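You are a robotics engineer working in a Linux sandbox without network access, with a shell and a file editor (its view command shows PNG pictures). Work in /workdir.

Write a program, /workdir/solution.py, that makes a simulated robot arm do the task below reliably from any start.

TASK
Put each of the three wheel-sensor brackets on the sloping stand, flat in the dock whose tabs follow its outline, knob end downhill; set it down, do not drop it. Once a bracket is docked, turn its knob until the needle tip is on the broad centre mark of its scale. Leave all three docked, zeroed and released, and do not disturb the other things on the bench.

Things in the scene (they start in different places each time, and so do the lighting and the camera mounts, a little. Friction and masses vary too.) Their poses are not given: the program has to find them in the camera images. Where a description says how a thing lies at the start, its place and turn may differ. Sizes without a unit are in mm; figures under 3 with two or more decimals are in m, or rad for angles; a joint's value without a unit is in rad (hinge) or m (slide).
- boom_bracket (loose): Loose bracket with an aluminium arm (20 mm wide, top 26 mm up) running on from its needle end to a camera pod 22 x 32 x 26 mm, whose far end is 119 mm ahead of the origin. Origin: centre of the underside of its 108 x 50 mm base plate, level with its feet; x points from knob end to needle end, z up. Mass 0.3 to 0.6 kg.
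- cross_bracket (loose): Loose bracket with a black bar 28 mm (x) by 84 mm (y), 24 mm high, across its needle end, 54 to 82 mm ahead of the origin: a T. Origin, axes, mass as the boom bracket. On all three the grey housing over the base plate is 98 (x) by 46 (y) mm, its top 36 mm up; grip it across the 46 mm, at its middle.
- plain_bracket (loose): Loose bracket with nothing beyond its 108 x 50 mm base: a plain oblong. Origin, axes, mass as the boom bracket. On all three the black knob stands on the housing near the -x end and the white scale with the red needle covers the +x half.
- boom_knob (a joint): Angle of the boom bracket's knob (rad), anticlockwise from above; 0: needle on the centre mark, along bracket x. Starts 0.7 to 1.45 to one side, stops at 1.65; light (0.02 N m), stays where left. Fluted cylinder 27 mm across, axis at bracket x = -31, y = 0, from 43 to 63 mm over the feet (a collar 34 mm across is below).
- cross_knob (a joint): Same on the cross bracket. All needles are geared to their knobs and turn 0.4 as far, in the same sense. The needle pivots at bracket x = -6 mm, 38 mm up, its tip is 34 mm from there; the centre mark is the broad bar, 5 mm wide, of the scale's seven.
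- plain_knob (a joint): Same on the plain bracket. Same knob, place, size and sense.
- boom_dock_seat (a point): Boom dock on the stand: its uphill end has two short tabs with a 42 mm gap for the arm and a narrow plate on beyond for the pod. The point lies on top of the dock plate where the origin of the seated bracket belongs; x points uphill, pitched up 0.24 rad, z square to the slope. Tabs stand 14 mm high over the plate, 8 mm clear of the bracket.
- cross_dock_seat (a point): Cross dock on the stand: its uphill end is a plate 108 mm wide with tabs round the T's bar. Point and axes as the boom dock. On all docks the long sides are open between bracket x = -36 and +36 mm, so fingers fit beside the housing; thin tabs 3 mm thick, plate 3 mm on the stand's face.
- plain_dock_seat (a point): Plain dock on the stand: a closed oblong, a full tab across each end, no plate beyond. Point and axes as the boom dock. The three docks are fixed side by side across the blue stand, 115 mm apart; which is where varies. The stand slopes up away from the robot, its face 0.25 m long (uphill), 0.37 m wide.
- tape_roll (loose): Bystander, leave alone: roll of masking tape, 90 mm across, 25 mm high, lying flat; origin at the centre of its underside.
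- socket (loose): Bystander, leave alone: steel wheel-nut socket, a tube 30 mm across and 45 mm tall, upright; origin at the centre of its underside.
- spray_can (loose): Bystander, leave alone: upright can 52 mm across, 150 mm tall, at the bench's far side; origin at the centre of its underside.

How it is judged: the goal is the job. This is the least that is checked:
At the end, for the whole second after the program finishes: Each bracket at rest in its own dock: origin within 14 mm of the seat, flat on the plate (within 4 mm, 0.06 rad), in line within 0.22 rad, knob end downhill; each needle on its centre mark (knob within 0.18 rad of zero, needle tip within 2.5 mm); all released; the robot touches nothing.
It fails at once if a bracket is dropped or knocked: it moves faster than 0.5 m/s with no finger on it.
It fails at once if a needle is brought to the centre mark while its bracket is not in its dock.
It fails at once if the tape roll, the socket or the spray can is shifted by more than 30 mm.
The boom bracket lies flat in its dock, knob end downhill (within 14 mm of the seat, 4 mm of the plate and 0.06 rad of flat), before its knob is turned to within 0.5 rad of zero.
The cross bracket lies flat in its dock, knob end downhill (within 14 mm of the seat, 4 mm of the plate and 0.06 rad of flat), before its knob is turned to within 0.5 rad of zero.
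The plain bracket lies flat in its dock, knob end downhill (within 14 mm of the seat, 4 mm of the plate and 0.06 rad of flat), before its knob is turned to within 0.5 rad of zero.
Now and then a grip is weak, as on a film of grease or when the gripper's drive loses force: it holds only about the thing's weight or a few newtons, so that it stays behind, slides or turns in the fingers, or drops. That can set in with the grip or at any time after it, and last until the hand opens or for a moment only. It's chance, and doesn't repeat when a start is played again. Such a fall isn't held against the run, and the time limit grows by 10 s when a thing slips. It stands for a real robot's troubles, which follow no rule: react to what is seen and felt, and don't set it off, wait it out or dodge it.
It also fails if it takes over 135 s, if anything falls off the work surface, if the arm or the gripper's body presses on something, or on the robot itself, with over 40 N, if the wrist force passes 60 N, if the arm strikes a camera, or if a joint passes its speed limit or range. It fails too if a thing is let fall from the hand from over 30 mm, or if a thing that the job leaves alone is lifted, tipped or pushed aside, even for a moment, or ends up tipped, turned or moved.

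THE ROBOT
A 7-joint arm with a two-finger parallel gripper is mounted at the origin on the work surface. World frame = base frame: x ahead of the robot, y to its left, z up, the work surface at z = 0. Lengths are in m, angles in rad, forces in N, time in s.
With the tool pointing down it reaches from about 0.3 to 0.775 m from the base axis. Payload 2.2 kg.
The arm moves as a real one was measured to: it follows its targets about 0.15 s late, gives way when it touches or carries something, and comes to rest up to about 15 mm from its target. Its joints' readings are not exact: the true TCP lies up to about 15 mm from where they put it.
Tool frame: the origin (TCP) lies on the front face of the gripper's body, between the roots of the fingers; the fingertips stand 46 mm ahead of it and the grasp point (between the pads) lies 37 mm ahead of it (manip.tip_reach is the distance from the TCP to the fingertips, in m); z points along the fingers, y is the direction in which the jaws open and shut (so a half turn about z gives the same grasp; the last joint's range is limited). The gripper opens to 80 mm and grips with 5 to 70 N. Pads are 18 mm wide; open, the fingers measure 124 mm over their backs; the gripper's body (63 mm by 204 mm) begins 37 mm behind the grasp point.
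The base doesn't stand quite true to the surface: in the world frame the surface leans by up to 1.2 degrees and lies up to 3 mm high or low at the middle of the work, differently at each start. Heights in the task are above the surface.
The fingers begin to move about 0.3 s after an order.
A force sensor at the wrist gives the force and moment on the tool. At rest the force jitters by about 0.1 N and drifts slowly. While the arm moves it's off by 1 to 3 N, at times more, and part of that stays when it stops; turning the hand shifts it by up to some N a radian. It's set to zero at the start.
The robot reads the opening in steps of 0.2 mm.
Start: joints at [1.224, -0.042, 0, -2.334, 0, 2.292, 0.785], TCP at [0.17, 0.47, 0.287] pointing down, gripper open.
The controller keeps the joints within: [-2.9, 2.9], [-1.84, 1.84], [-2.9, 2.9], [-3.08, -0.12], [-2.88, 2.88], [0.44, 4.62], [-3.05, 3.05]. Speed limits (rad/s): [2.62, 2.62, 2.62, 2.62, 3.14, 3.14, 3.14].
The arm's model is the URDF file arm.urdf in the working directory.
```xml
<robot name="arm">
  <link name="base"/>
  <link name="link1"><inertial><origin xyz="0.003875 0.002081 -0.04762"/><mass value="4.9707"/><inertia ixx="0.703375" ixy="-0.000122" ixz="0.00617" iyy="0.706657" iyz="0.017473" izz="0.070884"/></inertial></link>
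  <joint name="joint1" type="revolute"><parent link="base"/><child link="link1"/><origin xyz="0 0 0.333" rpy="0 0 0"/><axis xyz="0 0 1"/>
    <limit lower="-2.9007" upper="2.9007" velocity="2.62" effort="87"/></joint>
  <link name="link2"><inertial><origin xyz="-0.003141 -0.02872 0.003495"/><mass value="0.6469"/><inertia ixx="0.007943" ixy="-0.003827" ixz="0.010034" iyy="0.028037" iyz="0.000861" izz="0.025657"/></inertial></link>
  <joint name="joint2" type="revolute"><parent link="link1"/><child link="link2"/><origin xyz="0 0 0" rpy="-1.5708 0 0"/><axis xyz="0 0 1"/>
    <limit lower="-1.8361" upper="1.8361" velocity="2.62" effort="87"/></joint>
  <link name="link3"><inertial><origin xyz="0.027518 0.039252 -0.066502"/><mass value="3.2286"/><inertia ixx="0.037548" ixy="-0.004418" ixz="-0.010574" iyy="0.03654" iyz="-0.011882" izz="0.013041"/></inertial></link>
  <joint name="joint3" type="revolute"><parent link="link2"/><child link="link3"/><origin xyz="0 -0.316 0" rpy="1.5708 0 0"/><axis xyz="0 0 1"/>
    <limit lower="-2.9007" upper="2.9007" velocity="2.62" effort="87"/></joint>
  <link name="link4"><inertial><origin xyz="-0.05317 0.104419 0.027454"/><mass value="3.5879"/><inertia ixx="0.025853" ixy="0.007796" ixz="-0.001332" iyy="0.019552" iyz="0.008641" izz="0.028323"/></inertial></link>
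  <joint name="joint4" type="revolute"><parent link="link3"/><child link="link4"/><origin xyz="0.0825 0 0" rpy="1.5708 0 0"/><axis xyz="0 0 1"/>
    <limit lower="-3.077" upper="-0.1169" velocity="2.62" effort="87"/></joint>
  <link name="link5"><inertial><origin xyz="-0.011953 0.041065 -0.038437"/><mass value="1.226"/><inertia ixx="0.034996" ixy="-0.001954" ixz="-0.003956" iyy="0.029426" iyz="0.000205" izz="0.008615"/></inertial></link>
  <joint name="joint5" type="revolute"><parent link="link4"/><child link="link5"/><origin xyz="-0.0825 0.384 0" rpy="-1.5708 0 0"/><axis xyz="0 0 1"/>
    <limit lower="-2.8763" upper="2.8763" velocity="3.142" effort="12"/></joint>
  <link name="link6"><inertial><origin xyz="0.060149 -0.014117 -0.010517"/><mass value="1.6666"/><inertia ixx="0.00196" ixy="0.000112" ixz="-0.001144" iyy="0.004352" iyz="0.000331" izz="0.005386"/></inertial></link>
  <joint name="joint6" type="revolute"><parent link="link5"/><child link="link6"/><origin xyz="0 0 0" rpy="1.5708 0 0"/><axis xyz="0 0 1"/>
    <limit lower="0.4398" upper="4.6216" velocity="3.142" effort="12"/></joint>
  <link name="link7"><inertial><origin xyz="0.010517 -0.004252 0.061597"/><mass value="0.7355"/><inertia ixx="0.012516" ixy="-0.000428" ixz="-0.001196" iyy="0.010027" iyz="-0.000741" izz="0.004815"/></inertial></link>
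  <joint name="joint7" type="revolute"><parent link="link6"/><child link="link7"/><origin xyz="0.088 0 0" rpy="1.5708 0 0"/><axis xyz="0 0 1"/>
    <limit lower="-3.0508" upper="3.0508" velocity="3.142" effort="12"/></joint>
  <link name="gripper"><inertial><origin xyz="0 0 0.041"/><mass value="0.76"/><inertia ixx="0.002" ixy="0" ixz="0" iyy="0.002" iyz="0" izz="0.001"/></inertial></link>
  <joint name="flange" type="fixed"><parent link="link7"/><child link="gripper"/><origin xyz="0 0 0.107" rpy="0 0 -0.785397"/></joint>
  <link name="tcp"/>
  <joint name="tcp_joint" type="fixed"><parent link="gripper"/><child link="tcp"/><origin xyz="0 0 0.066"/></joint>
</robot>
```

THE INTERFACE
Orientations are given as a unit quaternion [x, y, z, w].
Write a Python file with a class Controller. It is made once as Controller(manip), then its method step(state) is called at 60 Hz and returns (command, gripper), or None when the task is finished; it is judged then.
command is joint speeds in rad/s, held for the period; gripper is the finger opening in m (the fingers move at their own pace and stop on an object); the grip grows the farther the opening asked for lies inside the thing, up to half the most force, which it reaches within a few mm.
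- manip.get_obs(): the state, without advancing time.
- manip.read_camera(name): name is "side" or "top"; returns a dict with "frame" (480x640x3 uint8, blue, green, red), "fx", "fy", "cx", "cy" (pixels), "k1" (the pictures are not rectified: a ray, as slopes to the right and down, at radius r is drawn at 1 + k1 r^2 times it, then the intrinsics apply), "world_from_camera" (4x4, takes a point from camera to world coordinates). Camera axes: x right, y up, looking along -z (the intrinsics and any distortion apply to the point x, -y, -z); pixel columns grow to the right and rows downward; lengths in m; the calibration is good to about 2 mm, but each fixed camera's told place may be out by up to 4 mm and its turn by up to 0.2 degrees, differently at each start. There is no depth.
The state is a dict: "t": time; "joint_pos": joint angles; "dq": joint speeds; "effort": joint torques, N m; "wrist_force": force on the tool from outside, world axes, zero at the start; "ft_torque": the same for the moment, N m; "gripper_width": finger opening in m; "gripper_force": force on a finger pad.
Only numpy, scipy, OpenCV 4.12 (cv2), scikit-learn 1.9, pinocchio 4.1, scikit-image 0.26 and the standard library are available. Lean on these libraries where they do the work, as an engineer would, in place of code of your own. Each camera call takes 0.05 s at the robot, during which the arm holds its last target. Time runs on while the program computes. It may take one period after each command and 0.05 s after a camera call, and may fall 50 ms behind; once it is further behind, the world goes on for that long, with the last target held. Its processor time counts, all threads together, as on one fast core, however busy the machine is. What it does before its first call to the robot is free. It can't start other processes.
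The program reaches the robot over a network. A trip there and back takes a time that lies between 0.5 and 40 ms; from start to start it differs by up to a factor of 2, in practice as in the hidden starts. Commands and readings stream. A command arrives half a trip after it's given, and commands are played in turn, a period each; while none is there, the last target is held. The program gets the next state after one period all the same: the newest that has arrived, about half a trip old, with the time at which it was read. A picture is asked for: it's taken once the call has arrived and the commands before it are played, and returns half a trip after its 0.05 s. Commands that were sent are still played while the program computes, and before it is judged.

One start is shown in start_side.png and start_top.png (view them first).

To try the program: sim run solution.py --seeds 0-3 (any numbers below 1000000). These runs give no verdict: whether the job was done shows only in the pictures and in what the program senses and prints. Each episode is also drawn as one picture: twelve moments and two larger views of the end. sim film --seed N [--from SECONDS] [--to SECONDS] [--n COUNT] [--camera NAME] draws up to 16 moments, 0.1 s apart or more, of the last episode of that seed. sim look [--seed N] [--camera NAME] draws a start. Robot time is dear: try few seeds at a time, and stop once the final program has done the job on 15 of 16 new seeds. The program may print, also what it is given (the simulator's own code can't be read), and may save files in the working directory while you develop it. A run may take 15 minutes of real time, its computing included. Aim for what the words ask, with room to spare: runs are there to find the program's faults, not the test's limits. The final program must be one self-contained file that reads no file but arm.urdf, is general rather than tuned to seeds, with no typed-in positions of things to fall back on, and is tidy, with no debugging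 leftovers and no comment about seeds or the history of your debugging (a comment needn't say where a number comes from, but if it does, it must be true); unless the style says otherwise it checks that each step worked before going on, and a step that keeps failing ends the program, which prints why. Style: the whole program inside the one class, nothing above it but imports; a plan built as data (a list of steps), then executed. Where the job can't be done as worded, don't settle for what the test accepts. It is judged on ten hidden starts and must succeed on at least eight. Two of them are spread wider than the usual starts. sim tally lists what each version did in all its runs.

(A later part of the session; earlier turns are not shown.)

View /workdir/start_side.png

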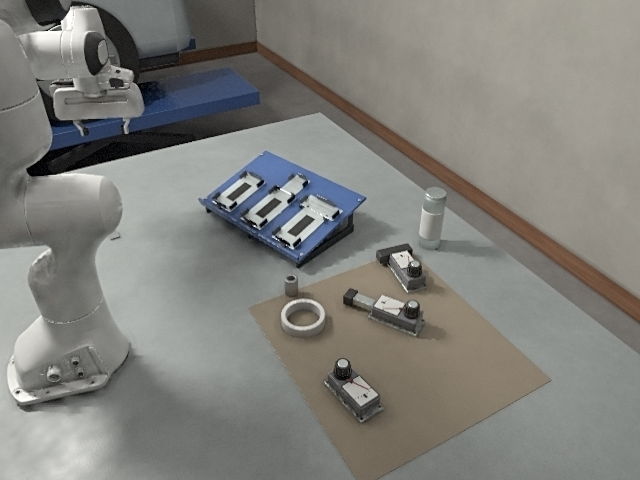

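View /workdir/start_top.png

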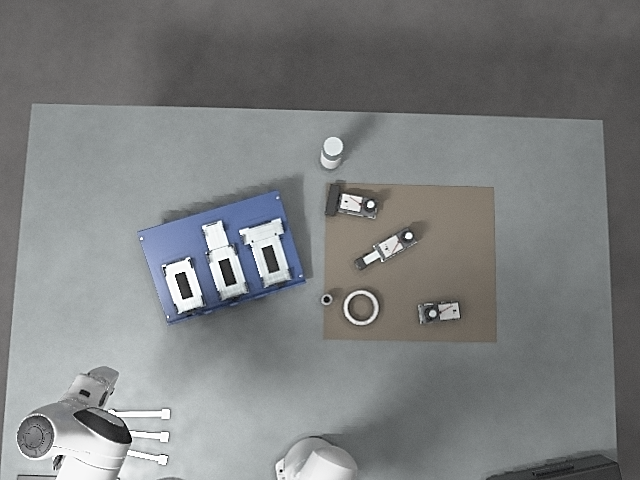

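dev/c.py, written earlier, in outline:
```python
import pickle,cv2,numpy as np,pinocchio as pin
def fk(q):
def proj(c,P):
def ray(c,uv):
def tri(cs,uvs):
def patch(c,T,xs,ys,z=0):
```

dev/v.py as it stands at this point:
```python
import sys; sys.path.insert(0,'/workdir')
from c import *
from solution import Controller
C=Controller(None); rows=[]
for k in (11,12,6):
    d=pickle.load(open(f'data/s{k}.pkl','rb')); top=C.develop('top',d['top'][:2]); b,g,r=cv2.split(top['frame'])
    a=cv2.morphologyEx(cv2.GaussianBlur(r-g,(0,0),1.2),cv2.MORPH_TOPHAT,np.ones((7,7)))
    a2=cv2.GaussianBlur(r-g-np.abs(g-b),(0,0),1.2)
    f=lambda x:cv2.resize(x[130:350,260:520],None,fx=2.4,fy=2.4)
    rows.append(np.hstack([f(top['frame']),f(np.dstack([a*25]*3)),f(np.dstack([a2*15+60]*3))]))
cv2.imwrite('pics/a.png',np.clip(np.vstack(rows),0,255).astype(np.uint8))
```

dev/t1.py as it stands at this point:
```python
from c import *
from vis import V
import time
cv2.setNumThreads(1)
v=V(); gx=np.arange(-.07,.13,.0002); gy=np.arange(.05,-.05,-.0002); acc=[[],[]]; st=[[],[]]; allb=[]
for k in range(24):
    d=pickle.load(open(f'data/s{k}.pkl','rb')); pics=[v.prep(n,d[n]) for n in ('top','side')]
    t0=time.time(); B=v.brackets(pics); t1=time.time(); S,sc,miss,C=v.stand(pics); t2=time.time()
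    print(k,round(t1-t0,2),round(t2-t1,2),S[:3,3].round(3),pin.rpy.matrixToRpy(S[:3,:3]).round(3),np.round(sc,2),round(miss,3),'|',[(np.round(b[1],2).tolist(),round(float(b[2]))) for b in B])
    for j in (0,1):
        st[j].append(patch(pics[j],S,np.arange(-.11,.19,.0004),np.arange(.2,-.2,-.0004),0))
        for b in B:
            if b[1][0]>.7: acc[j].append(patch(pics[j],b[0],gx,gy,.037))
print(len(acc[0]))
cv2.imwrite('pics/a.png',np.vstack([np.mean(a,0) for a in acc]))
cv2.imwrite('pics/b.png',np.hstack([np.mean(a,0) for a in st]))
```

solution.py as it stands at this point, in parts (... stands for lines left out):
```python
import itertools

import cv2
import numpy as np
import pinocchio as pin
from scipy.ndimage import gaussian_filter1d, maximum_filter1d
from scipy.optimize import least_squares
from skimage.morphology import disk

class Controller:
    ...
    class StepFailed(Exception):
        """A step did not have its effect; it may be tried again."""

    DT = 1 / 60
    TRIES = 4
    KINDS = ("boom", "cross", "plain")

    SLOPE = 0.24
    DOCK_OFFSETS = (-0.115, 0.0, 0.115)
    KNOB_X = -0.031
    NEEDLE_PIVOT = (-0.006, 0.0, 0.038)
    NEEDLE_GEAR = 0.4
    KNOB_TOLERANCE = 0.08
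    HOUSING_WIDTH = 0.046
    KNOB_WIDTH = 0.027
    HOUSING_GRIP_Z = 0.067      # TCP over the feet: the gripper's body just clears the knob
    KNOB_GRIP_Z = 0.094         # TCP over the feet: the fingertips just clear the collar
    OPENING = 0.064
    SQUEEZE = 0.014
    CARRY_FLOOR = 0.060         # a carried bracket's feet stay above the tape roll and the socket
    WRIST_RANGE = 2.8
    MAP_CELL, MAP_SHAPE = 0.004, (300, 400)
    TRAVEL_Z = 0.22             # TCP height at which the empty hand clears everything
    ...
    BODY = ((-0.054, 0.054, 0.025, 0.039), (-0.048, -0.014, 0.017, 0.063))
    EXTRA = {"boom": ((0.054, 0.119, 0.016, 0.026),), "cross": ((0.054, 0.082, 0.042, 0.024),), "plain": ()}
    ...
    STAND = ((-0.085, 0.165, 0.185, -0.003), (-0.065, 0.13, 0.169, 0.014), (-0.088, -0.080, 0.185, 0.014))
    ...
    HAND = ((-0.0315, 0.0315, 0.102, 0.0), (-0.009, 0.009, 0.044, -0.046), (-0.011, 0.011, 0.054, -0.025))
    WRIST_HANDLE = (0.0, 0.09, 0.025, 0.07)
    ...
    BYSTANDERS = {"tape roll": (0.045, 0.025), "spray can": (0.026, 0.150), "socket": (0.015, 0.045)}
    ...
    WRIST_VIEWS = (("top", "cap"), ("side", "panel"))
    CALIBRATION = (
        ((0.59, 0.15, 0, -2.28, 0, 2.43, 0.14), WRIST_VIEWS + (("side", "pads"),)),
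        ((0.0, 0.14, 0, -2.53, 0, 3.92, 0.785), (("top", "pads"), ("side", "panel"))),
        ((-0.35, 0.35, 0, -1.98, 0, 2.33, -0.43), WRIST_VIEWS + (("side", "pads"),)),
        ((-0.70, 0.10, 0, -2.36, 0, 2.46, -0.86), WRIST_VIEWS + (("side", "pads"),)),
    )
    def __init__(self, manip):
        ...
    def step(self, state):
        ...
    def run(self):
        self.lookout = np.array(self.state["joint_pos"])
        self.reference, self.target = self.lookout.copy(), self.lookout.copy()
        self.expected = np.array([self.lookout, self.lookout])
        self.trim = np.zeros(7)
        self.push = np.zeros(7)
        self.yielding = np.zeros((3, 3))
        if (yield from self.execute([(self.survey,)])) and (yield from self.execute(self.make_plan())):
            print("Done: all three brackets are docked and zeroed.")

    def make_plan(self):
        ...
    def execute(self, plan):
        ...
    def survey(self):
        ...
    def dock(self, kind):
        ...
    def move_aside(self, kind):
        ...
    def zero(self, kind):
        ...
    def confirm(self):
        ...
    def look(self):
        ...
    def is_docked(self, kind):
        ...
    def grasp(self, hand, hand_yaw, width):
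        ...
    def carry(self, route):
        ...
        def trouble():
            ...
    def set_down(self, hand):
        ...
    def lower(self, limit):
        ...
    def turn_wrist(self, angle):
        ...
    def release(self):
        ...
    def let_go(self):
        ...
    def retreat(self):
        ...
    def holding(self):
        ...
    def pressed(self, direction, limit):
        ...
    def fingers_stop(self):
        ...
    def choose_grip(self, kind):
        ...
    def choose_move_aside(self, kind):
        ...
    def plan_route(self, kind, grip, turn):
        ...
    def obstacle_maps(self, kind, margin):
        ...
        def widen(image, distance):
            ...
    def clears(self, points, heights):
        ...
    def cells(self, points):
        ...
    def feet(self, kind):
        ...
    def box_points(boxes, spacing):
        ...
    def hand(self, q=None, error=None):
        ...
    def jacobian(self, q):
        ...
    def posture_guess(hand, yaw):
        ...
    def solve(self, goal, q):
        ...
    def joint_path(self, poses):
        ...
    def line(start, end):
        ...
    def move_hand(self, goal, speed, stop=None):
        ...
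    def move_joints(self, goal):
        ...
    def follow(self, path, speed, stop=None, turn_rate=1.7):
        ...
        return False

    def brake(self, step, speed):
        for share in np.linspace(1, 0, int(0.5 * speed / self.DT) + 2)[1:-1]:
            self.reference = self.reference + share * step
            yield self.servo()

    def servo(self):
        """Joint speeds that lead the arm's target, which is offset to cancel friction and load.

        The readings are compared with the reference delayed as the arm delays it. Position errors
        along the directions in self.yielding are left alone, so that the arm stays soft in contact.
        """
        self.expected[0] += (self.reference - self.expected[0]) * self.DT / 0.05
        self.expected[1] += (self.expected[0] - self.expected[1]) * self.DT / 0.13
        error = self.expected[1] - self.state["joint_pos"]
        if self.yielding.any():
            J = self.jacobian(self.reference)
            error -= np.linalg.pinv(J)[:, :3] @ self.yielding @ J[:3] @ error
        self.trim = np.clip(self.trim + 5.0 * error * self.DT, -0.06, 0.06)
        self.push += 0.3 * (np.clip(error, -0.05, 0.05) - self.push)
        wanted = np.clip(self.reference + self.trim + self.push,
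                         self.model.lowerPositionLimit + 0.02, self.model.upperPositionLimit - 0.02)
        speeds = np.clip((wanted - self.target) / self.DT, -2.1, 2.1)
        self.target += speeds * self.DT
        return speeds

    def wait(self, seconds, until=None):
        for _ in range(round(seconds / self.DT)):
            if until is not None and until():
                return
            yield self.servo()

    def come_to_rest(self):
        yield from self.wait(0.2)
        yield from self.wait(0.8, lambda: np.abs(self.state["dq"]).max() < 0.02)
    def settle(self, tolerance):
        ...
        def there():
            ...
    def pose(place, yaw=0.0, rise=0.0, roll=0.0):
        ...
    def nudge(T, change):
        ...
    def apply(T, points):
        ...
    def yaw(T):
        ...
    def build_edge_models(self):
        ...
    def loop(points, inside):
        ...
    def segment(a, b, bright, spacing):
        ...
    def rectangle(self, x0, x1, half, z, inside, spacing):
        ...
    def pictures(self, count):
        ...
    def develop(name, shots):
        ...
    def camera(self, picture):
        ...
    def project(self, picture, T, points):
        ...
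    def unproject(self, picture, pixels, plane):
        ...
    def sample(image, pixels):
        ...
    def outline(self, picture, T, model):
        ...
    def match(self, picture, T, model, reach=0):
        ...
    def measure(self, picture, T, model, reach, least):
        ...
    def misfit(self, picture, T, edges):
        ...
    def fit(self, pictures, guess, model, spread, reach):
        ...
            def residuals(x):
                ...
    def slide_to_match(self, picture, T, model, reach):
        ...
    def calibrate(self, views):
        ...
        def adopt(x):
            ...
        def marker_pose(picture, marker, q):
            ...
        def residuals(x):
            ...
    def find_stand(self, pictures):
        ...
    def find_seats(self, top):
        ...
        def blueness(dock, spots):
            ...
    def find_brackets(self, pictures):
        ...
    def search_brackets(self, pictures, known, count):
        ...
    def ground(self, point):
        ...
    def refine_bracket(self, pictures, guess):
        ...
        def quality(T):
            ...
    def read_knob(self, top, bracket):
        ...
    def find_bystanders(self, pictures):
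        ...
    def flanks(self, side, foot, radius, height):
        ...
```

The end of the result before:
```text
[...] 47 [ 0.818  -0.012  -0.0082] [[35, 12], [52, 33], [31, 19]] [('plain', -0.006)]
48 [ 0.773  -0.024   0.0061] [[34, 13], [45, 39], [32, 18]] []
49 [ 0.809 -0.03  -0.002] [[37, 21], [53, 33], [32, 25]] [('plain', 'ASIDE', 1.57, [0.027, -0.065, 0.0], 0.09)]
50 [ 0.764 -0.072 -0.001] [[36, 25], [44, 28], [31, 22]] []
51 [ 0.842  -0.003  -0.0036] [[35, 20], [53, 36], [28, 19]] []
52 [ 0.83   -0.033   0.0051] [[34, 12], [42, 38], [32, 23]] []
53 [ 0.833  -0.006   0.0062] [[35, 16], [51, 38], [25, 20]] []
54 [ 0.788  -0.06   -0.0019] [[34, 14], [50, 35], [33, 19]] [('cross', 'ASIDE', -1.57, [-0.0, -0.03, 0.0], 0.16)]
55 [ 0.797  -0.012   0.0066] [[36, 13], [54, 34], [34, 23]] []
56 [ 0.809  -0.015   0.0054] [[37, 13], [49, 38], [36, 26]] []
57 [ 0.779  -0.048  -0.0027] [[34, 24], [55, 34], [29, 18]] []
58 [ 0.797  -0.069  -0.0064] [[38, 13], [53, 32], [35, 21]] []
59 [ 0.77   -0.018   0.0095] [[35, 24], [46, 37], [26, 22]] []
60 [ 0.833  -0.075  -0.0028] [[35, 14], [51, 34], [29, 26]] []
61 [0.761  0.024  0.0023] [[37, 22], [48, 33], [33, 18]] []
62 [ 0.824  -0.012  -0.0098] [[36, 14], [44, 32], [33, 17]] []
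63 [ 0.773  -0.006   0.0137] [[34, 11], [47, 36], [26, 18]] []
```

```bash
cd /workdir; python - <<'E'
s=open('solution.py').read()
import re
s=re.sub(r"\n *sc=sorted.*","",s)
open('solution.py','w').write(s)
E
cat > dev/dbg_tail.py <<'E'

import pickle, time
Base=Controller
class Controller(Base):
    def __init__(s,m):
        super().__init__(m); s.log=[]; s.pics=[]; s.tag=str(time.time_ns()); s.ev=[]; s.saved=-1
    def P(s,*a): s.ev.append((s.state['t'],a)); print('%.1f'%s.state['t'],*a)
    def step(s,st):
        r=super().step(st)
        s.log.append((st,s.reference.copy(),s.target.copy(),s.opening))
        if r is None or (st['t']>130 and s.saved<0):
            s.saved=1
            pickle.dump(dict(log=s.log,pics=s.pics,ev=s.ev,je=s.joint_error,ce=s.camera_error,seats=s.seats,stand=s.stand,by=s.bystanders),open('/workdir/runs/%s.pkl'%s.tag,'wb'))
        return r
    def develop(s,name,shots):
        s.pics.append((s.state,name,shots)); return Base.develop(name,shots)
    def calibrate(s,v):
        super().calibrate(v); s.P('TAG',s.tag,'je',(s.joint_error*1000).round(1))
    def find_seats(s,t):
        super().find_seats(t); s.P('stand',s.stand[:3,3].round(3),pin.rpy.matrixToRpy(s.stand[:3,:3]).round(3),'can',s.bystanders['spray can'].round(3))
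    def find_brackets(s,p):
        super().find_brackets(p); o=[]
        for k,T in s.brackets.items():
            if s.seats and np.linalg.norm(T[:3,3]-s.seats[k][:3,3])<.04:
                D=np.linalg.solve(s.seats[k],T); o.append('%s IN %s %s k%.2f'%(k,(D[:3,3]*1000).round(1),pin.rpy.matrixToRpy(D[:3,:3]).round(2),s.knobs[k]))
            else: o.append('%s %s %s k%.2f'%(k,T[:3,3].round(3),pin.rpy.matrixToRpy(T[:3,:3]).round(2),s.knobs[k]))
        s.P(' | '.join(o))
    def off(s,h):
        D=np.linalg.solve(h,s.hand()); return (D[:3,3]*1000).round(1),pin.log3(D[:3,:3]).round(3)
    def grasp(s,h,y,w):
        yield from super().grasp(h,y,w); s.P('  grasped',*s.off(h),round(s.state['gripper_width'],4),round(s.state['gripper_force'],1))
    def lower(s,l):
        r=yield from super().lower(l); s.P('  lowered',r,*s.off(l@s.pose([0,0,.025])),round(s.state['gripper_width'],4)); return r
    def move_aside(s,k):
        s.P('ASIDE',k); yield from super().move_aside(k)
E
mkdir -p runs; cat > dev/run.sh <<'E'
cd /workdir; cat solution.py dev/dbg_tail.py > dev/dbg.py; sim run dev/dbg.py --seeds $1
E
python - <<'E'
import pickle,cv2,numpy as np
cv2.imwrite('/workdir/pics/a.png',np.vstack([np.hstack([pickle.load(open(f'/workdir/data/s{k}.pkl','rb'))[n][0]['frame'] for n in ('top','side')]) for k in (40,9,25)]))
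E
time bash dev/run.sh 0
```

View /workdir/pics/a.png

```text
seed 0: stopped at 11.95 s: joint 7 passed its speed limit (11.95 s, 0.49 s of it while the program computed)
  peaks (forces smoothed over 0.04 s; joint_speed as a share of its limit): {'wrist_N': 29.84, 'joint_speed': 1.1}
  printed:
    9.4 TAG 1799215600745803013 je [-56.6  90.3  64.2 -23.   42.7  98.8   1.6]
    9.4 boom [ 0.483 -0.297 -0.066] [-0.    0.   -2.88] k0.98 | cross [ 0.585 -0.019 -0.056] [-0.    0.   -1.72] k-0.97 | plain [ 0.491 -0.457 -0.086] [-0.    0.    2.64] k0.99
    9.4 stand [0.406 0.256 0.021] [ 0.001 -0.237  0.002] can [ 0.812 -0.048 -0.069]
seed 0 drawn, picture: /workdir/pics/film_70_0.png
1 run

real	0m15.806s
user	0m0.032s
sys	0m0.004s
```

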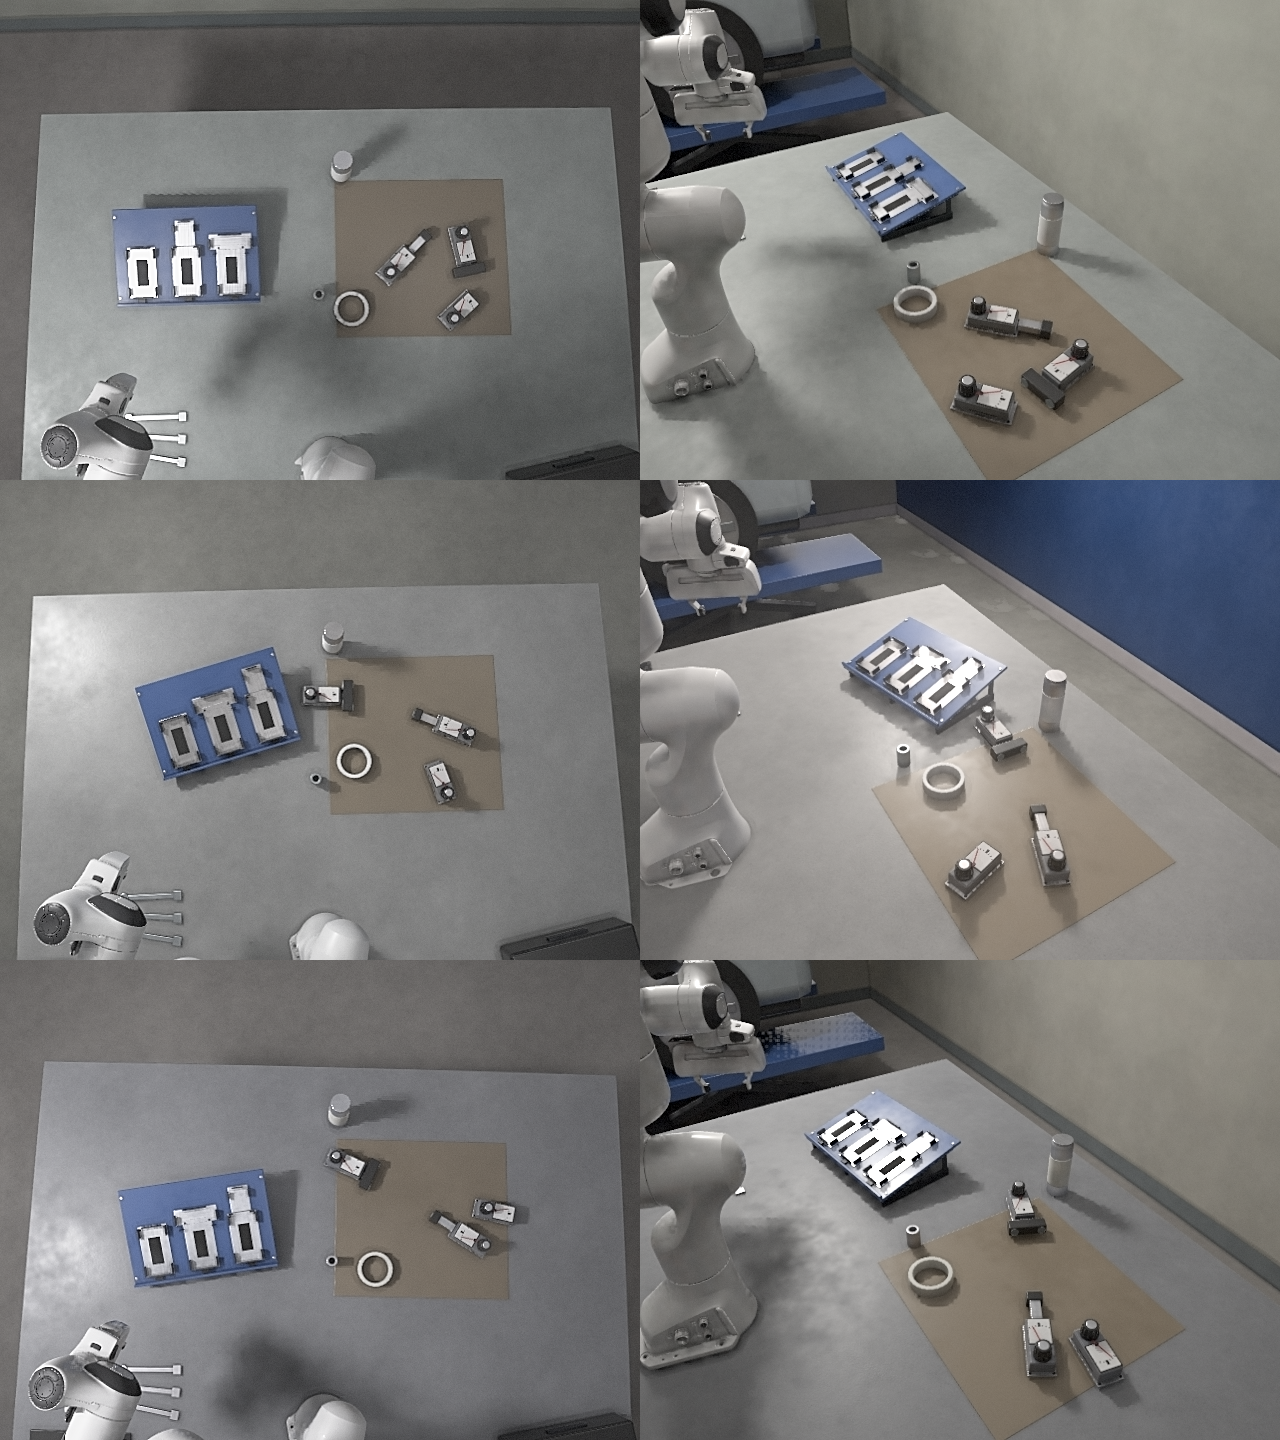

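```bash
cd /workdir; python - <<'E'
s=open('dev/dbg_tail.py').read()
s=s.replace("""            pickle.dump(dict(log""","""            s.save()
        return r
    def save(s):
            pickle.dump(dict(log""").replace("""'wb'))
        return r
""","""'wb'))
""")
open('dev/dbg_tail.py','w').write(s)
E
cat solution.py dev/dbg_tail.py > dev/dbg.py; cat >> dev/dbg.py <<'E'
    def make_plan(s): return []
E
sim run dev/dbg.py --seeds 0; cat > dev/v.py <<'E'
import sys,glob; sys.path.insert(0,'/workdir')
from c import *
from solution import Controller
R=pickle.load(open(sorted(glob.glob('runs/*.pkl'))[-1],'rb')); C=Controller(None); log=R['log']
ims=[]
for i,(post,ms) in enumerate(C.CALIBRATION):
    P={n:(st,C.develop(n,sh)) for st,n,sh in R['pics'][2+2*i:4+2*i]}
    row=[]
    for cam,m in ms:
        st,p=P[cam]; h=C.hand(st['joint_pos']); T=C.data.oMi[6].homogeneous
        if m=='pads': f=np.sign((p['world_from_camera'][:3,3]-h[:3,3])@h[:3,0]); T=h*[f,f,1,1]
        sc,sh=C.match(p,T,C.markers[m],12); at,n=C.outline(p,T,C.markers[m]); c=at.mean(0).round(); print(i,cam,m,sc,sh,st['dq'].round(2))
        im=cv2.resize(cv2.getRectSubPix(p['frame'].astype(np.uint8),(75,75),tuple(c)),None,fx=4,fy=4)
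        for a in at+sh: cv2.circle(im,tuple(((a-c+37.5)*4).astype(int)),1,(0,0,255))
        ims.append(im)
ims.append(ims[0]*0)
cv2.imwrite('pics/a.png',np.vstack([np.hstack(ims[:6]),np.hstack(ims[6:])]))
t=[l[0]['t'] for l in log]; q=np.array([l[0]['joint_pos'] for l in log]); qr=np.array([l[1] for l in log]); qt=np.array([l[2] for l in log])
plot([('err',t,np.clip(q-qr,-.05,.05)),('trim',t,qt-qr),('dq',t,[l[0]['dq'] for l in log])],'pics/b.png')
E
python dev/v.py
```

View /workdir/pics/a.png

View /workdir/pics/b.png

```text
seed 0: ran (11.26 s, 0.42 s of it while the program computed)
  peaks (forces smoothed over 0.04 s; joint_speed as a share of its limit): {'wrist_N': 29.84, 'joint_speed': 0.93}
  printed:
    9.4 TAG 1799215638275469470 je [-56.6  90.3  64.2 -23.   42.7  98.8   1.6]
    9.4 boom [ 0.483 -0.297 -0.066] [-0.    0.   -2.88] k0.98 | cross [ 0.585 -0.019 -0.056] [-0.    0.   -1.72] k-0.97 | plain [ 0.491 -0.457 -0.086] [-0.    0.    2.64] k0.99
    9.4 stand [0.406 0.256 0.021] [ 0.001 -0.237  0.002] can [ 0.812 -0.048 -0.069]
    Done: all three brackets are docked and zeroed.
seed 0 drawn, picture: /workdir/pics/film_71_0.png
1 run
0 top cap 0.96877974 [ 1 -3] [ 0.41 -0.08 -0.68  0.08 -0.15  0.04  0.07]
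0 side panel 0.84649944 [7 3] [ 0.41 -0.08 -0.68  0.08 -0.15  0.04  0.07]
0 side pads 0.98347694 [7 3] [ 0.41 -0.08 -0.68  0.08 -0.15  0.04  0.07]
1 top pads 0.9880321 [1 0] [ 1.19  0.33  0.77  0.42  1.01  0.91 -0.  ]
1 side panel 0.94660646 [-4 -6] [ 1.19  0.33  0.77  0.42  1.01  0.91 -0.  ]
2 top cap 0.98056257 [0 0] [ 0.1   0.46  1.31 -0.84  0.13  0.97  0.42]
2 side panel 0.5177932 [-7  3] [ 0.1   0.46  1.31 -0.84  0.13  0.97  0.42]
2 side pads 0.89642894 [-11  -6] [ 0.1   0.46  1.31 -0.84  0.13  0.97  0.42]
3 top cap 0.9892559 [-1 -1] [-1.56  0.   -1.37  0.63  0.11 -0.63 -1.73]
3 side panel 0.06985999 [ -8 -11] [-1.56  0.   -1.37  0.63  0.11 -0.63 -1.73]
3 side pads 0.25861624 [ 5 -5] [-1.56  0.   -1.37  0.63  0.11 -0.63 -1.73]
```

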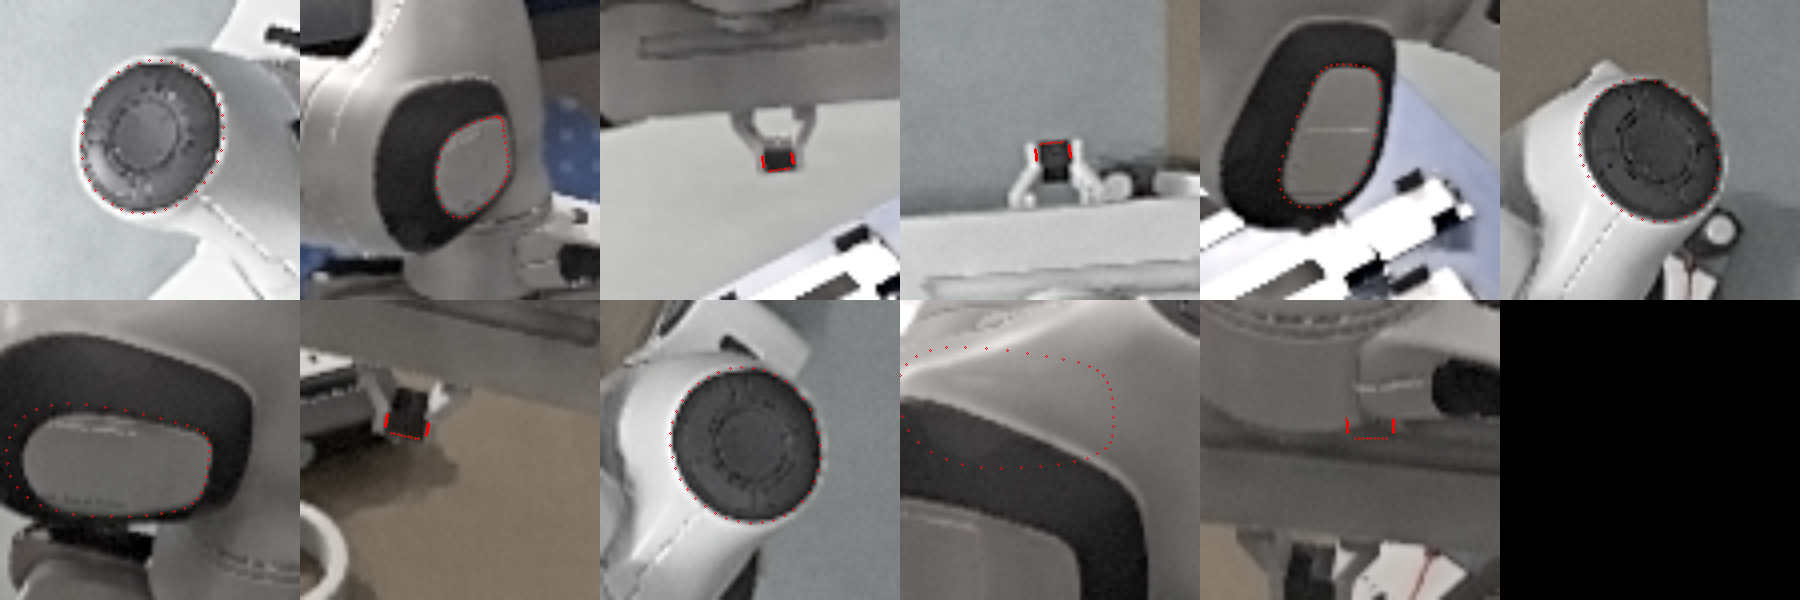

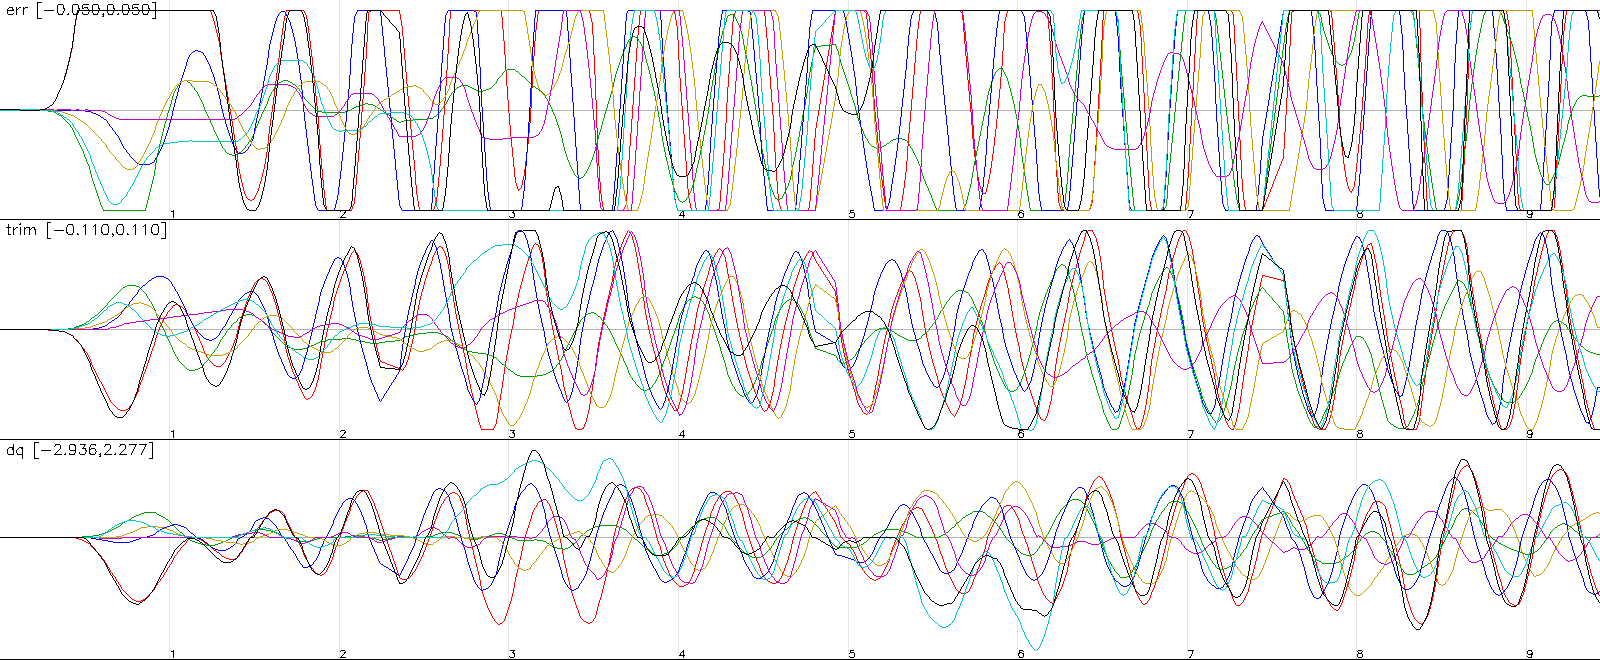

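```bash
cd /workdir; cat > dev/ident.py <<'E'
import glob
from c import *
R=pickle.load(open(sorted(glob.glob('runs/*.pkl'))[-1],'rb'))['log']
E=pickle.load(open('data/k0.pkl','rb'))[0]
for name,log,ti in (('osc',R,2),('k0',E,1)):
  t=np.array([l[0]['t'] for l in log]); q=np.array([l[0]['joint_pos'] for l in log]); qt=np.array([l[ti] for l in log]); dq=np.array([l[0]['dq'] for l in log]); tau=np.array([l[0]['effort'] for l in log])
  g=np.array([pin.computeGeneralizedGravity(model,data,x).copy() for x in q]); J=np.array([pin.computeFrameJacobian(model,data,x,fid,pin.LOCAL_WORLD_ALIGNED) for x in q])
  JJ=[np.einsum('nki,nkj->nij',J[:,:3],J[:,:3]),np.einsum('nki,nkj->nij',J[:,3:],J[:,3:])]
  ok=np.ones(len(t),bool)
  for i in np.nonzero(np.diff(t)>.03)[0]: ok[max(0,i-2):i+12]=False
  for d in range(0,9):
    e=np.roll(qt,d,0)-q
    cols=[e*np.eye(7)[i] for i in range(7)]+[np.einsum('nij,nj->ni',A,e) for A in JJ]+[-dq*np.eye(7)[i] for i in range(7)]+[-np.einsum('nij,nj->ni',A,dq) for A in JJ]
    A=np.stack([c[ok][10:].ravel() for c in cols],1); b=(tau-g)[ok][10:].ravel(); x=np.linalg.lstsq(A,b)[0]
    print(name,d,(A@x-b).std().round(2),x.round(1))
  ddq=np.gradient(dq,t,axis=0); r=tau-np.array([pin.rnea(model,data,a,b,c).copy() for a,b,c in zip(q,dq,ddq)])
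  for j in range(7):
    m=ok&(abs(dq[:,j])>.03); A=np.c_[ddq[m,j],dq[m,j],np.sign(dq[m,j]),np.ones(m.sum())]
    if m.sum()>10: print(j,np.linalg.lstsq(A,r[m,j])[0].round(2))
E
python dev/ident.py
```

```text
osc 0 2.99 [ 71.8  55.8 110.   27.7  23.5   8.6   2.7 200.2  -4.1  13.3   9.4   3.5   3.3   0.7   0.5  -0.3  -3.4   0.2]
osc 1 2.73 [ 75.4  58.3 106.3  26.6  25.2  10.3   3.1 235.9  -3.9  12.7   9.4   4.    3.2   1.4   0.7  -0.2   1.4   0.3]
osc 2 2.45 [ 79.   60.9 102.8  25.5  27.8  12.5   3.8 283.   -3.2  12.    9.4   4.4   3.2   2.1   1.   -0.1   6.5   0.4]
osc 3 2.12 [ 81.8  63.2  97.9  23.9  31.6  15.5   4.9 347.1  -1.4  11.    9.4   4.7   3.2   2.9   1.3   0.1  12.1   0.7]
osc 4 1.73 [ 82.   64.4  88.1  21.5  36.8  19.5   6.7 437.5   2.2   9.6   9.3   4.6   3.2   3.9   1.7   0.4  18.5   1.1]
osc 5 1.29 [ 76.9  63.3  68.   17.7  43.9  25.    9.1 568.9   8.6   7.4   8.9   3.8   3.2   4.9   2.2   0.8  26.3   1.8]
osc 6 1.06 [ 65.2  59.5  31.2  13.5  52.9  32.7  11.5 758.3  16.6   4.5   8.6   2.2   3.4   5.9   2.6   1.   35.5   2.3]
osc 7 1.6 [  53.    55.1  -19.6   12.3   64.    43.7   11.6 1009.8   18.6    1.7    9.1   -0.     4.1    6.7    2.8    0.9   44.9    1.9]
osc 8 2.79 [  59.1   54.6  -61.6   16.5   76.8   59.8    8.4 1285.1    1.2    0.6   11.    -1.6    5.     6.7    3.     0.    50.5    0. ]
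0 [0.04 0.58 0.9  0.23]
1 [ 0.19  1.45  1.03 -1.56]
2 [-0.01 -0.52  0.74  0.19]
3 [ 0.02 -0.17  0.93  0.73]
4 [ 0.05 -0.4   0.86  0.01]
5 [ 0.04 -0.05  0.75  0.02]
6 [ 0.05  0.02  0.49 -0.02]
k0 0 0.68 [ 56.3  57.2   1.9   9.8 814.8   7.3   5.4 292.8   2.6   7.4  12.4  -9.9   1.6 -30.3   0.6   0.4  42.6   0.9]
k0 1 0.64 [ 58.9  60.7   1.9  10.3 696.    9.4   5.7 354.1   4.5   7.   12.7  -7.9   1.7 -42.9   0.9   0.4  45.6   1.2]
k0 2 0.6 [ 61.4  63.6   1.6  10.7 529.9  11.9   5.9 427.3   7.3   6.6  12.9  -5.9   1.9 -56.8   1.1   0.4  48.    1.7]
k0 3 0.56 [ 64.1  65.8   0.7  11.2 333.8  14.6   6.  508.3  10.6   6.   13.   -4.3   2.  -69.7   1.3   0.3  48.8   2.1]
k0 4 0.52 [ 67.7  67.3  -1.   12.  161.1  17.    5.9 586.6  13.8   5.4  12.8  -3.8   2.2 -77.6   1.3   0.2  46.8   2.5]
k0 5 0.5 [ 72.   68.8  -3.6  13.2  82.2  18.4   5.8 646.8  15.9   4.7  12.4  -5.    2.3 -77.2   1.2   0.1  41.5   2.5]
k0 6 0.5 [ 76.5  70.9  -6.6  14.7 127.3  18.6   5.6 679.4  16.2   3.8  12.   -7.7   2.3 -69.    0.9   0.   33.2   2.3]
k0 7 0.51 [ 80.2  73.8  -9.4  16.  260.3  17.8   5.3 687.8  15.2   2.6  11.4 -11.    2.2 -57.    0.6  -0.1  23.2   1.9]
k0 8 0.53 [ 83.1  77.1 -11.9  16.7 420.8  16.6   4.9 683.2  13.7   1.3  10.7 -13.9   1.9 -44.9   0.2  -0.2  12.7   1.5]
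0 [ 0.03 -0.86  0.87 -0.43]
1 [ 0.48  0.27  1.31 -1.77]
2 [ 0.46  0.35  0.41 -0.12]
3 [ 0.05 -0.37  0.91  0.61]
5 [-0.02 -0.13  0.93  0.02]
6 [ 0.03 -0.05  0.5  -0.02]
```

```bash
cd /workdir; python - <<'E'
s=open('solution.py').read()
def rep(a,b):
    global s
    assert s.count(a)==1,a
    s=s.replace(a,b)
def between(a,b,new):
    global s
    i=s.index(a); j=s.index(b,i); s=s[:i]+new+s[j:]
between("    def servo(self)","    def wait(self",'''    def servo(self):
        """Joint speeds that lead the arm's target, which is offset to cancel friction and load.

        Friction is met ahead of time from the way each joint is asked to move. The rest is trimmed
        off slowly, by comparing the readings with the reference delayed as the arm delays it.
        Along the directions in self.yielding nothing is trimmed, so that the arm stays soft in contact.
        """
        J = self.jacobian(self.reference)
        moved = self.reference - self.recent[-1]
        self.recent.append(self.reference)
        self.drag = np.clip(self.drag + moved / self.DRAG, -1, 1)
        stiffness = np.diag(self.JOINT_STIFFNESS) + J.T @ np.diag(self.TOOL_STIFFNESS) @ J
        self.lead += 0.25 * (np.linalg.solve(stiffness, self.FF*self.drag * self.JOINT_FRICTION) - self.lead)
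        self.expected += 0.2 * (self.recent[0] - self.expected)
        error = self.expected - self.state["joint_pos"]
        error -= np.linalg.pinv(J)[:, :3] @ self.yielding @ J[:3] @ error
        self.trim = np.clip(self.trim + self.KI * np.clip(error, -self.EC, self.EC) * self.DT, -0.05, 0.05)
        wanted = np.clip(self.reference + self.lead + self.trim,
                         self.model.lowerPositionLimit + 0.02, self.model.upperPositionLimit - 0.02)
        speeds = np.clip((wanted - self.target) / self.DT, -2.1, 2.1)
        self.target += speeds * self.DT
        return speeds

''')
rep('''        self.expected = np.array([self.lookout, self.lookout])
        self.trim = np.zeros(7)
        self.push = np.zeros(7)
''','''        self.recent, self.expected = deque([self.lookout] * 6, 6), self.lookout.copy()
        self.drag, self.lead, self.trim = np.zeros((3, 7))
''')
rep("import itertools\n","import itertools\nfrom collections import deque\n")
rep("    SLOPE = 0.24\n",'''    # How the arm gives way and sticks.
    JOINT_STIFFNESS = (40, 30, 50, 25, 35, 25, 10)
    TOOL_STIFFNESS = (750, 750, 750, 15, 15, 15)
    JOINT_FRICTION = (0.9, 1.1, 0.6, 0.9, 0.8, 0.8, 0.48)
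    KI=2;EC=.02;FF=1;DRAG=.002

    SLOPE = 0.24
''')
open('solution.py','w').write(s)
E
cat > dev/plant.py <<'E'
import sys; sys.path.insert(0,'/workdir')
from c import *
from solution import Controller
from collections import deque
Kq=np.diag([40,30,50,25,35,25,10.]);Dq=np.diag([4,6,5,5,3,2,1.]);Kx=np.diag([750]*3+[15]*3);Dx=np.diag([37]*3+[2]*3)
def sim(params,delay,fs):
    C=Controller(None); C.__dict__.update(params); res=[]; load=[0.]
    def prog(plan):
        for x,y,yaw in ((.55,-.2,1.),(.45,-.4,-1.5),(.65,-.05,0.3)):
            h=C.pose([x,y,.067],yaw); near=h@C.pose([0,0,.035]); ab=near.copy(); ab[2,3]=.22
            yield from C.move_joints(C.solve(ab,C.posture_guess(ab,yaw))); yield from C.move_hand(near,.25); t=C.state['t']; yield from C.settle(.002); a=C.state['t']-t
            yield from C.move_hand(h,.05); t=C.state['t']; yield from C.settle(.001); D=np.linalg.solve(h,C.hand()); r=[a,C.state['t']-t,np.linalg.norm(D[:3,3])*1e3,np.linalg.norm(pin.log3(D[:3,:3]))*1e3]
            load[0]=5; yield from C.move_hand(ab,.15); g=C.pose([.5,.25,.06],.1,.24)@C.pose([0,0,.067]); yield from C.move_hand(g@C.pose([0,0,.08]),.28); yield from C.move_hand(g@C.pose([0,0,.032]),.15)
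            t=C.state['t']; yield from C.settle(.001); r.append(C.state['t']-t); yield from C.move_hand(g@C.pose([0,0,-.025]),.03,lambda: np.linalg.solve(g,C.hand())[2,3]<0)
            D=np.linalg.solve(g,C.hand()); res.append(r+[np.linalg.norm(D[:2,3])*1e3,np.linalg.norm(pin.log3(D[:3,:3]))*1e3]); load[0]=0; yield from C.retreat()
    C.execute=prog
    q=np.array([1.224,-0.042,0,-2.334,0,2.292,0.785]); v=np.zeros(7); qt=q.copy(); buf=deque([q.copy()]*delay,delay); t=0; fr=np.array([1.0,1.2,.55,1.1,.85,.85,.5])*fs; bias=np.array([0,1.3,0,-.5,0,0,0])
    while 1:
        r=C.step(dict(t=t,joint_pos=q.copy(),dq=v.copy(),wrist_force=np.zeros(3)))
        if r is None: break
        qt=qt+r[0]/60; tg=buf[0]; buf.append(qt); t+=1/60
        J=pin.computeFrameJacobian(model,data,q,fid,pin.LOCAL_WORLD_ALIGNED); M=pin.crba(model,data,q); M=np.triu(M)+np.triu(M,1).T+.07*np.eye(7); K=Kq+J.T@Kx@J; D=Dq+J.T@Dx@J; h=1/240; A=np.linalg.inv(M+h*D)
        for i in range(4):
            vf=A@(M@v+h*(K@(tg-q)-J[2]*load[0]+bias)); f=np.zeros(7)
            for it in range(3):
                for j in range(7):
                    n=np.clip(f[j]-vf[j]/A[j,j],-fr[j]*h,fr[j]*h); vf=vf+A[:,j]*(n-f[j]); f[j]=n
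            v=vf; q=q+h*v
    return np.r_[np.mean(res,0),t].round(2)
from multiprocessing import Pool
if __name__=='__main__':
    P=[(dict(KI=k,FF=f,DRAG=d,EC=e),dl,1) for k,f,d,e in ((2,0,.002,.02),(3.5,0,.002,.02),(2,1,.002,.02),(3.5,1,.002,.02),(2,.7,.002,.02),(3.5,.7,.002,.02),(3,.8,.001,.01),(3,.8,.006,.01),(4.5,.8,.002,.01),(3,1,.002,.005)) for dl in (5,7)]
    for p,r in zip(P,Pool(4).starmap(sim,P)): print(p,r)
E
OMP_NUM_THREADS=1 python dev/plant.py
```

```text
({'KI': 2, 'FF': 0, 'DRAG': 0.002, 'EC': 0.02}, 5, 1) [ 1.    0.55  0.96  7.39  1.    1.2  10.05 39.43]
({'KI': 2, 'FF': 0, 'DRAG': 0.002, 'EC': 0.02}, 7, 1) [ 1.    0.61  0.94  7.73  1.    0.86 10.9  39.63]
({'KI': 3.5, 'FF': 0, 'DRAG': 0.002, 'EC': 0.02}, 5, 1) [ 0.82  1.    2.54  6.28  1.    0.52  2.02 39.93]
({'KI': 3.5, 'FF': 0, 'DRAG': 0.002, 'EC': 0.02}, 7, 1) [ 0.93  1.    3.23  6.9   1.    1.69  7.19 40.27]
({'KI': 2, 'FF': 1, 'DRAG': 0.002, 'EC': 0.02}, 5, 1) [ 1.    0.78  0.7   9.06  1.    1.15 11.64 40.23]
({'KI': 2, 'FF': 1, 'DRAG': 0.002, 'EC': 0.02}, 7, 1) [ 1.    0.59  0.99  9.36  1.    1.46 17.18 39.77]
({'KI': 3.5, 'FF': 1, 'DRAG': 0.002, 'EC': 0.02}, 5, 1) [ 0.91  1.    2.39  4.1   1.    1.17  5.88 40.22]
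({'KI': 3.5, 'FF': 1, 'DRAG': 0.002, 'EC': 0.02}, 7, 1) [ 1.    1.    3.41  5.28  1.    2.11 16.23 40.53]
({'KI': 2, 'FF': 0.7, 'DRAG': 0.002, 'EC': 0.02}, 5, 1) [ 1.    0.69  0.98  3.9   1.    1.14 10.34 39.97]
({'KI': 2, 'FF': 0.7, 'DRAG': 0.002, 'EC': 0.02}, 7, 1) [ 1.    0.56  0.99  4.65  1.    0.9  15.96 39.63]
({'KI': 3.5, 'FF': 0.7, 'DRAG': 0.002, 'EC': 0.02}, 5, 1) [ 0.86  1.    2.33  4.36  1.    0.89  1.08 40.03]
({'KI': 3.5, 'FF': 0.7, 'DRAG': 0.002, 'EC': 0.02}, 7, 1) [ 0.98  1.    3.46  4.94  1.    2.03  4.63 40.48]
({'KI': 3, 'FF': 0.8, 'DRAG': 0.001, 'EC': 0.01}, 5, 1) [ 1.    0.68  0.95  5.7   1.    1.4  11.98 40.08]
({'KI': 3, 'FF': 0.8, 'DRAG': 0.001, 'EC': 0.01}, 7, 1) [ 1.    0.66  0.96  6.11  1.    2.03 11.74 40.03]
({'KI': 3, 'FF': 0.8, 'DRAG': 0.006, 'EC': 0.01}, 5, 1) [ 1.    0.67  0.97  6.21  1.    1.48 10.64 40.03]
({'KI': 3, 'FF': 0.8, 'DRAG': 0.006, 'EC': 0.01}, 7, 1) [ 1.    0.66  0.95  6.41  1.    1.84 10.4  40.05]
({'KI': 4.5, 'FF': 0.8, 'DRAG': 0.002, 'EC': 0.01}, 5, 1) [ 0.98  0.74  1.24  5.09  1.    2.3  12.54 40.05]
({'KI': 4.5, 'FF': 0.8, 'DRAG': 0.002, 'EC': 0.01}, 7, 1) [ 1.    0.76  1.38  6.47  1.    4.17 17.82 40.35]
({'KI': 3, 'FF': 1, 'DRAG': 0.002, 'EC': 0.005}, 5, 1) [ 1.    0.92  0.51 13.09  1.    1.9   7.25 40.7 ]
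({'KI': 3, 'FF': 1, 'DRAG': 0.002, 'EC': 0.005}, 7, 1) [ 1.    0.87  0.68 16.28  1.    2.67  8.59 40.65]
```

```bash
cd /workdir; python - <<'E'
s=open('solution.py').read()
s=s.replace("self.KI * np.clip(error, -self.EC, self.EC) * self.DT","gain * np.clip(error, -0.02, 0.02) * self.DT")
s=s.replace("        self.trim = np.clip(self.trim","        gain = self.KI / (1 + (np.abs(self.reference - self.expected).max() / self.EC) ** 2)\n        self.trim = np.clip(self.trim")
s=s.replace("self.FF*self.drag * self.JOINT_FRICTION)","self.FF*self.drag * self.JOINT_FRICTION + self.load * J[2])")
s=s.replace("        self.drag, self.lead,","        self.load = 0.0\n        self.drag, self.lead,")
open('solution.py','w').write(s)
s=open('dev/plant.py').read()
s=s.replace("load[0]=5;","load[0]=5.5; C.load=4.4;").replace("load[0]=0;","load[0]=0; C.load=0;")
a=s.index("((2,0,.002"); b=s.index(" for dl in")
s=s[:a]+"((3,0,.002,.02),(3,.7,.002,.02),(3,.7,.002,.04),(4,.7,.002,.02),(3,.5,.002,.02),(3,.9,.002,.02),(3,.7,.0005,.02),(2.3,.7,.002,.03))"+s[b:]
open('dev/plant.py','w').write(s)
E
OMP_NUM_THREADS=1 python dev/plant.py
```

```text
({'KI': 3, 'FF': 0, 'DRAG': 0.002, 'EC': 0.02}, 5, 1) [ 0.94  0.61  0.96  5.3   0.93  1.04  1.13 39.15]
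({'KI': 3, 'FF': 0, 'DRAG': 0.002, 'EC': 0.02}, 7, 1) [ 1.    0.67  1.16  7.82  0.96  1.24  1.66 39.6 ]
({'KI': 3, 'FF': 0.7, 'DRAG': 0.002, 'EC': 0.02}, 5, 1) [ 1.    0.47  0.96  4.1   1.    1.18 16.82 39.23]
({'KI': 3, 'FF': 0.7, 'DRAG': 0.002, 'EC': 0.02}, 7, 1) [ 1.    0.41  0.95  4.28  1.    1.26 19.29 39.17]
({'KI': 3, 'FF': 0.7, 'DRAG': 0.002, 'EC': 0.04}, 5, 1) [ 0.97  0.27  0.87  4.87  1.    0.61 10.56 38.32]
({'KI': 3, 'FF': 0.7, 'DRAG': 0.002, 'EC': 0.04}, 7, 1) [ 0.98  1.    1.78  8.37  1.    1.26 11.59 40.7 ]
({'KI': 4, 'FF': 0.7, 'DRAG': 0.002, 'EC': 0.02}, 5, 1) [ 0.89  0.53  0.99  6.1   0.98  0.45 11.52 38.83]
({'KI': 4, 'FF': 0.7, 'DRAG': 0.002, 'EC': 0.02}, 7, 1) [ 0.93  1.    2.37  7.88  1.    1.16 14.17 40.48]
({'KI': 3, 'FF': 0.5, 'DRAG': 0.002, 'EC': 0.02}, 5, 1) [ 1.    0.52  0.96  4.36  0.77  0.34  5.18 38.7 ]
({'KI': 3, 'FF': 0.5, 'DRAG': 0.002, 'EC': 0.02}, 7, 1) [ 1.    0.66  1.03  6.05  0.79  0.31  5.44 39.25]
({'KI': 3, 'FF': 0.9, 'DRAG': 0.002, 'EC': 0.02}, 5, 1) [ 0.99  0.48  0.96  6.58  1.    0.77 11.45 39.32]
({'KI': 3, 'FF': 0.9, 'DRAG': 0.002, 'EC': 0.02}, 7, 1) [ 1.    0.4   0.95  6.67  1.    1.29 14.36 39.2 ]
({'KI': 3, 'FF': 0.7, 'DRAG': 0.0005, 'EC': 0.02}, 5, 1) [ 1.    0.47  0.95  3.98  1.    1.19 17.18 39.23]
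({'KI': 3, 'FF': 0.7, 'DRAG': 0.0005, 'EC': 0.02}, 7, 1) [ 1.    0.42  0.93  4.3   1.    1.3  19.29 39.2 ]
({'KI': 2.3, 'FF': 0.7, 'DRAG': 0.002, 'EC': 0.03}, 5, 1) [ 1.    0.63  0.96  2.91  1.    1.23 14.84 39.75]
({'KI': 2.3, 'FF': 0.7, 'DRAG': 0.002, 'EC': 0.03}, 7, 1) [ 1.    0.57  0.97  3.47  1.    1.06 16.99 39.63]
```

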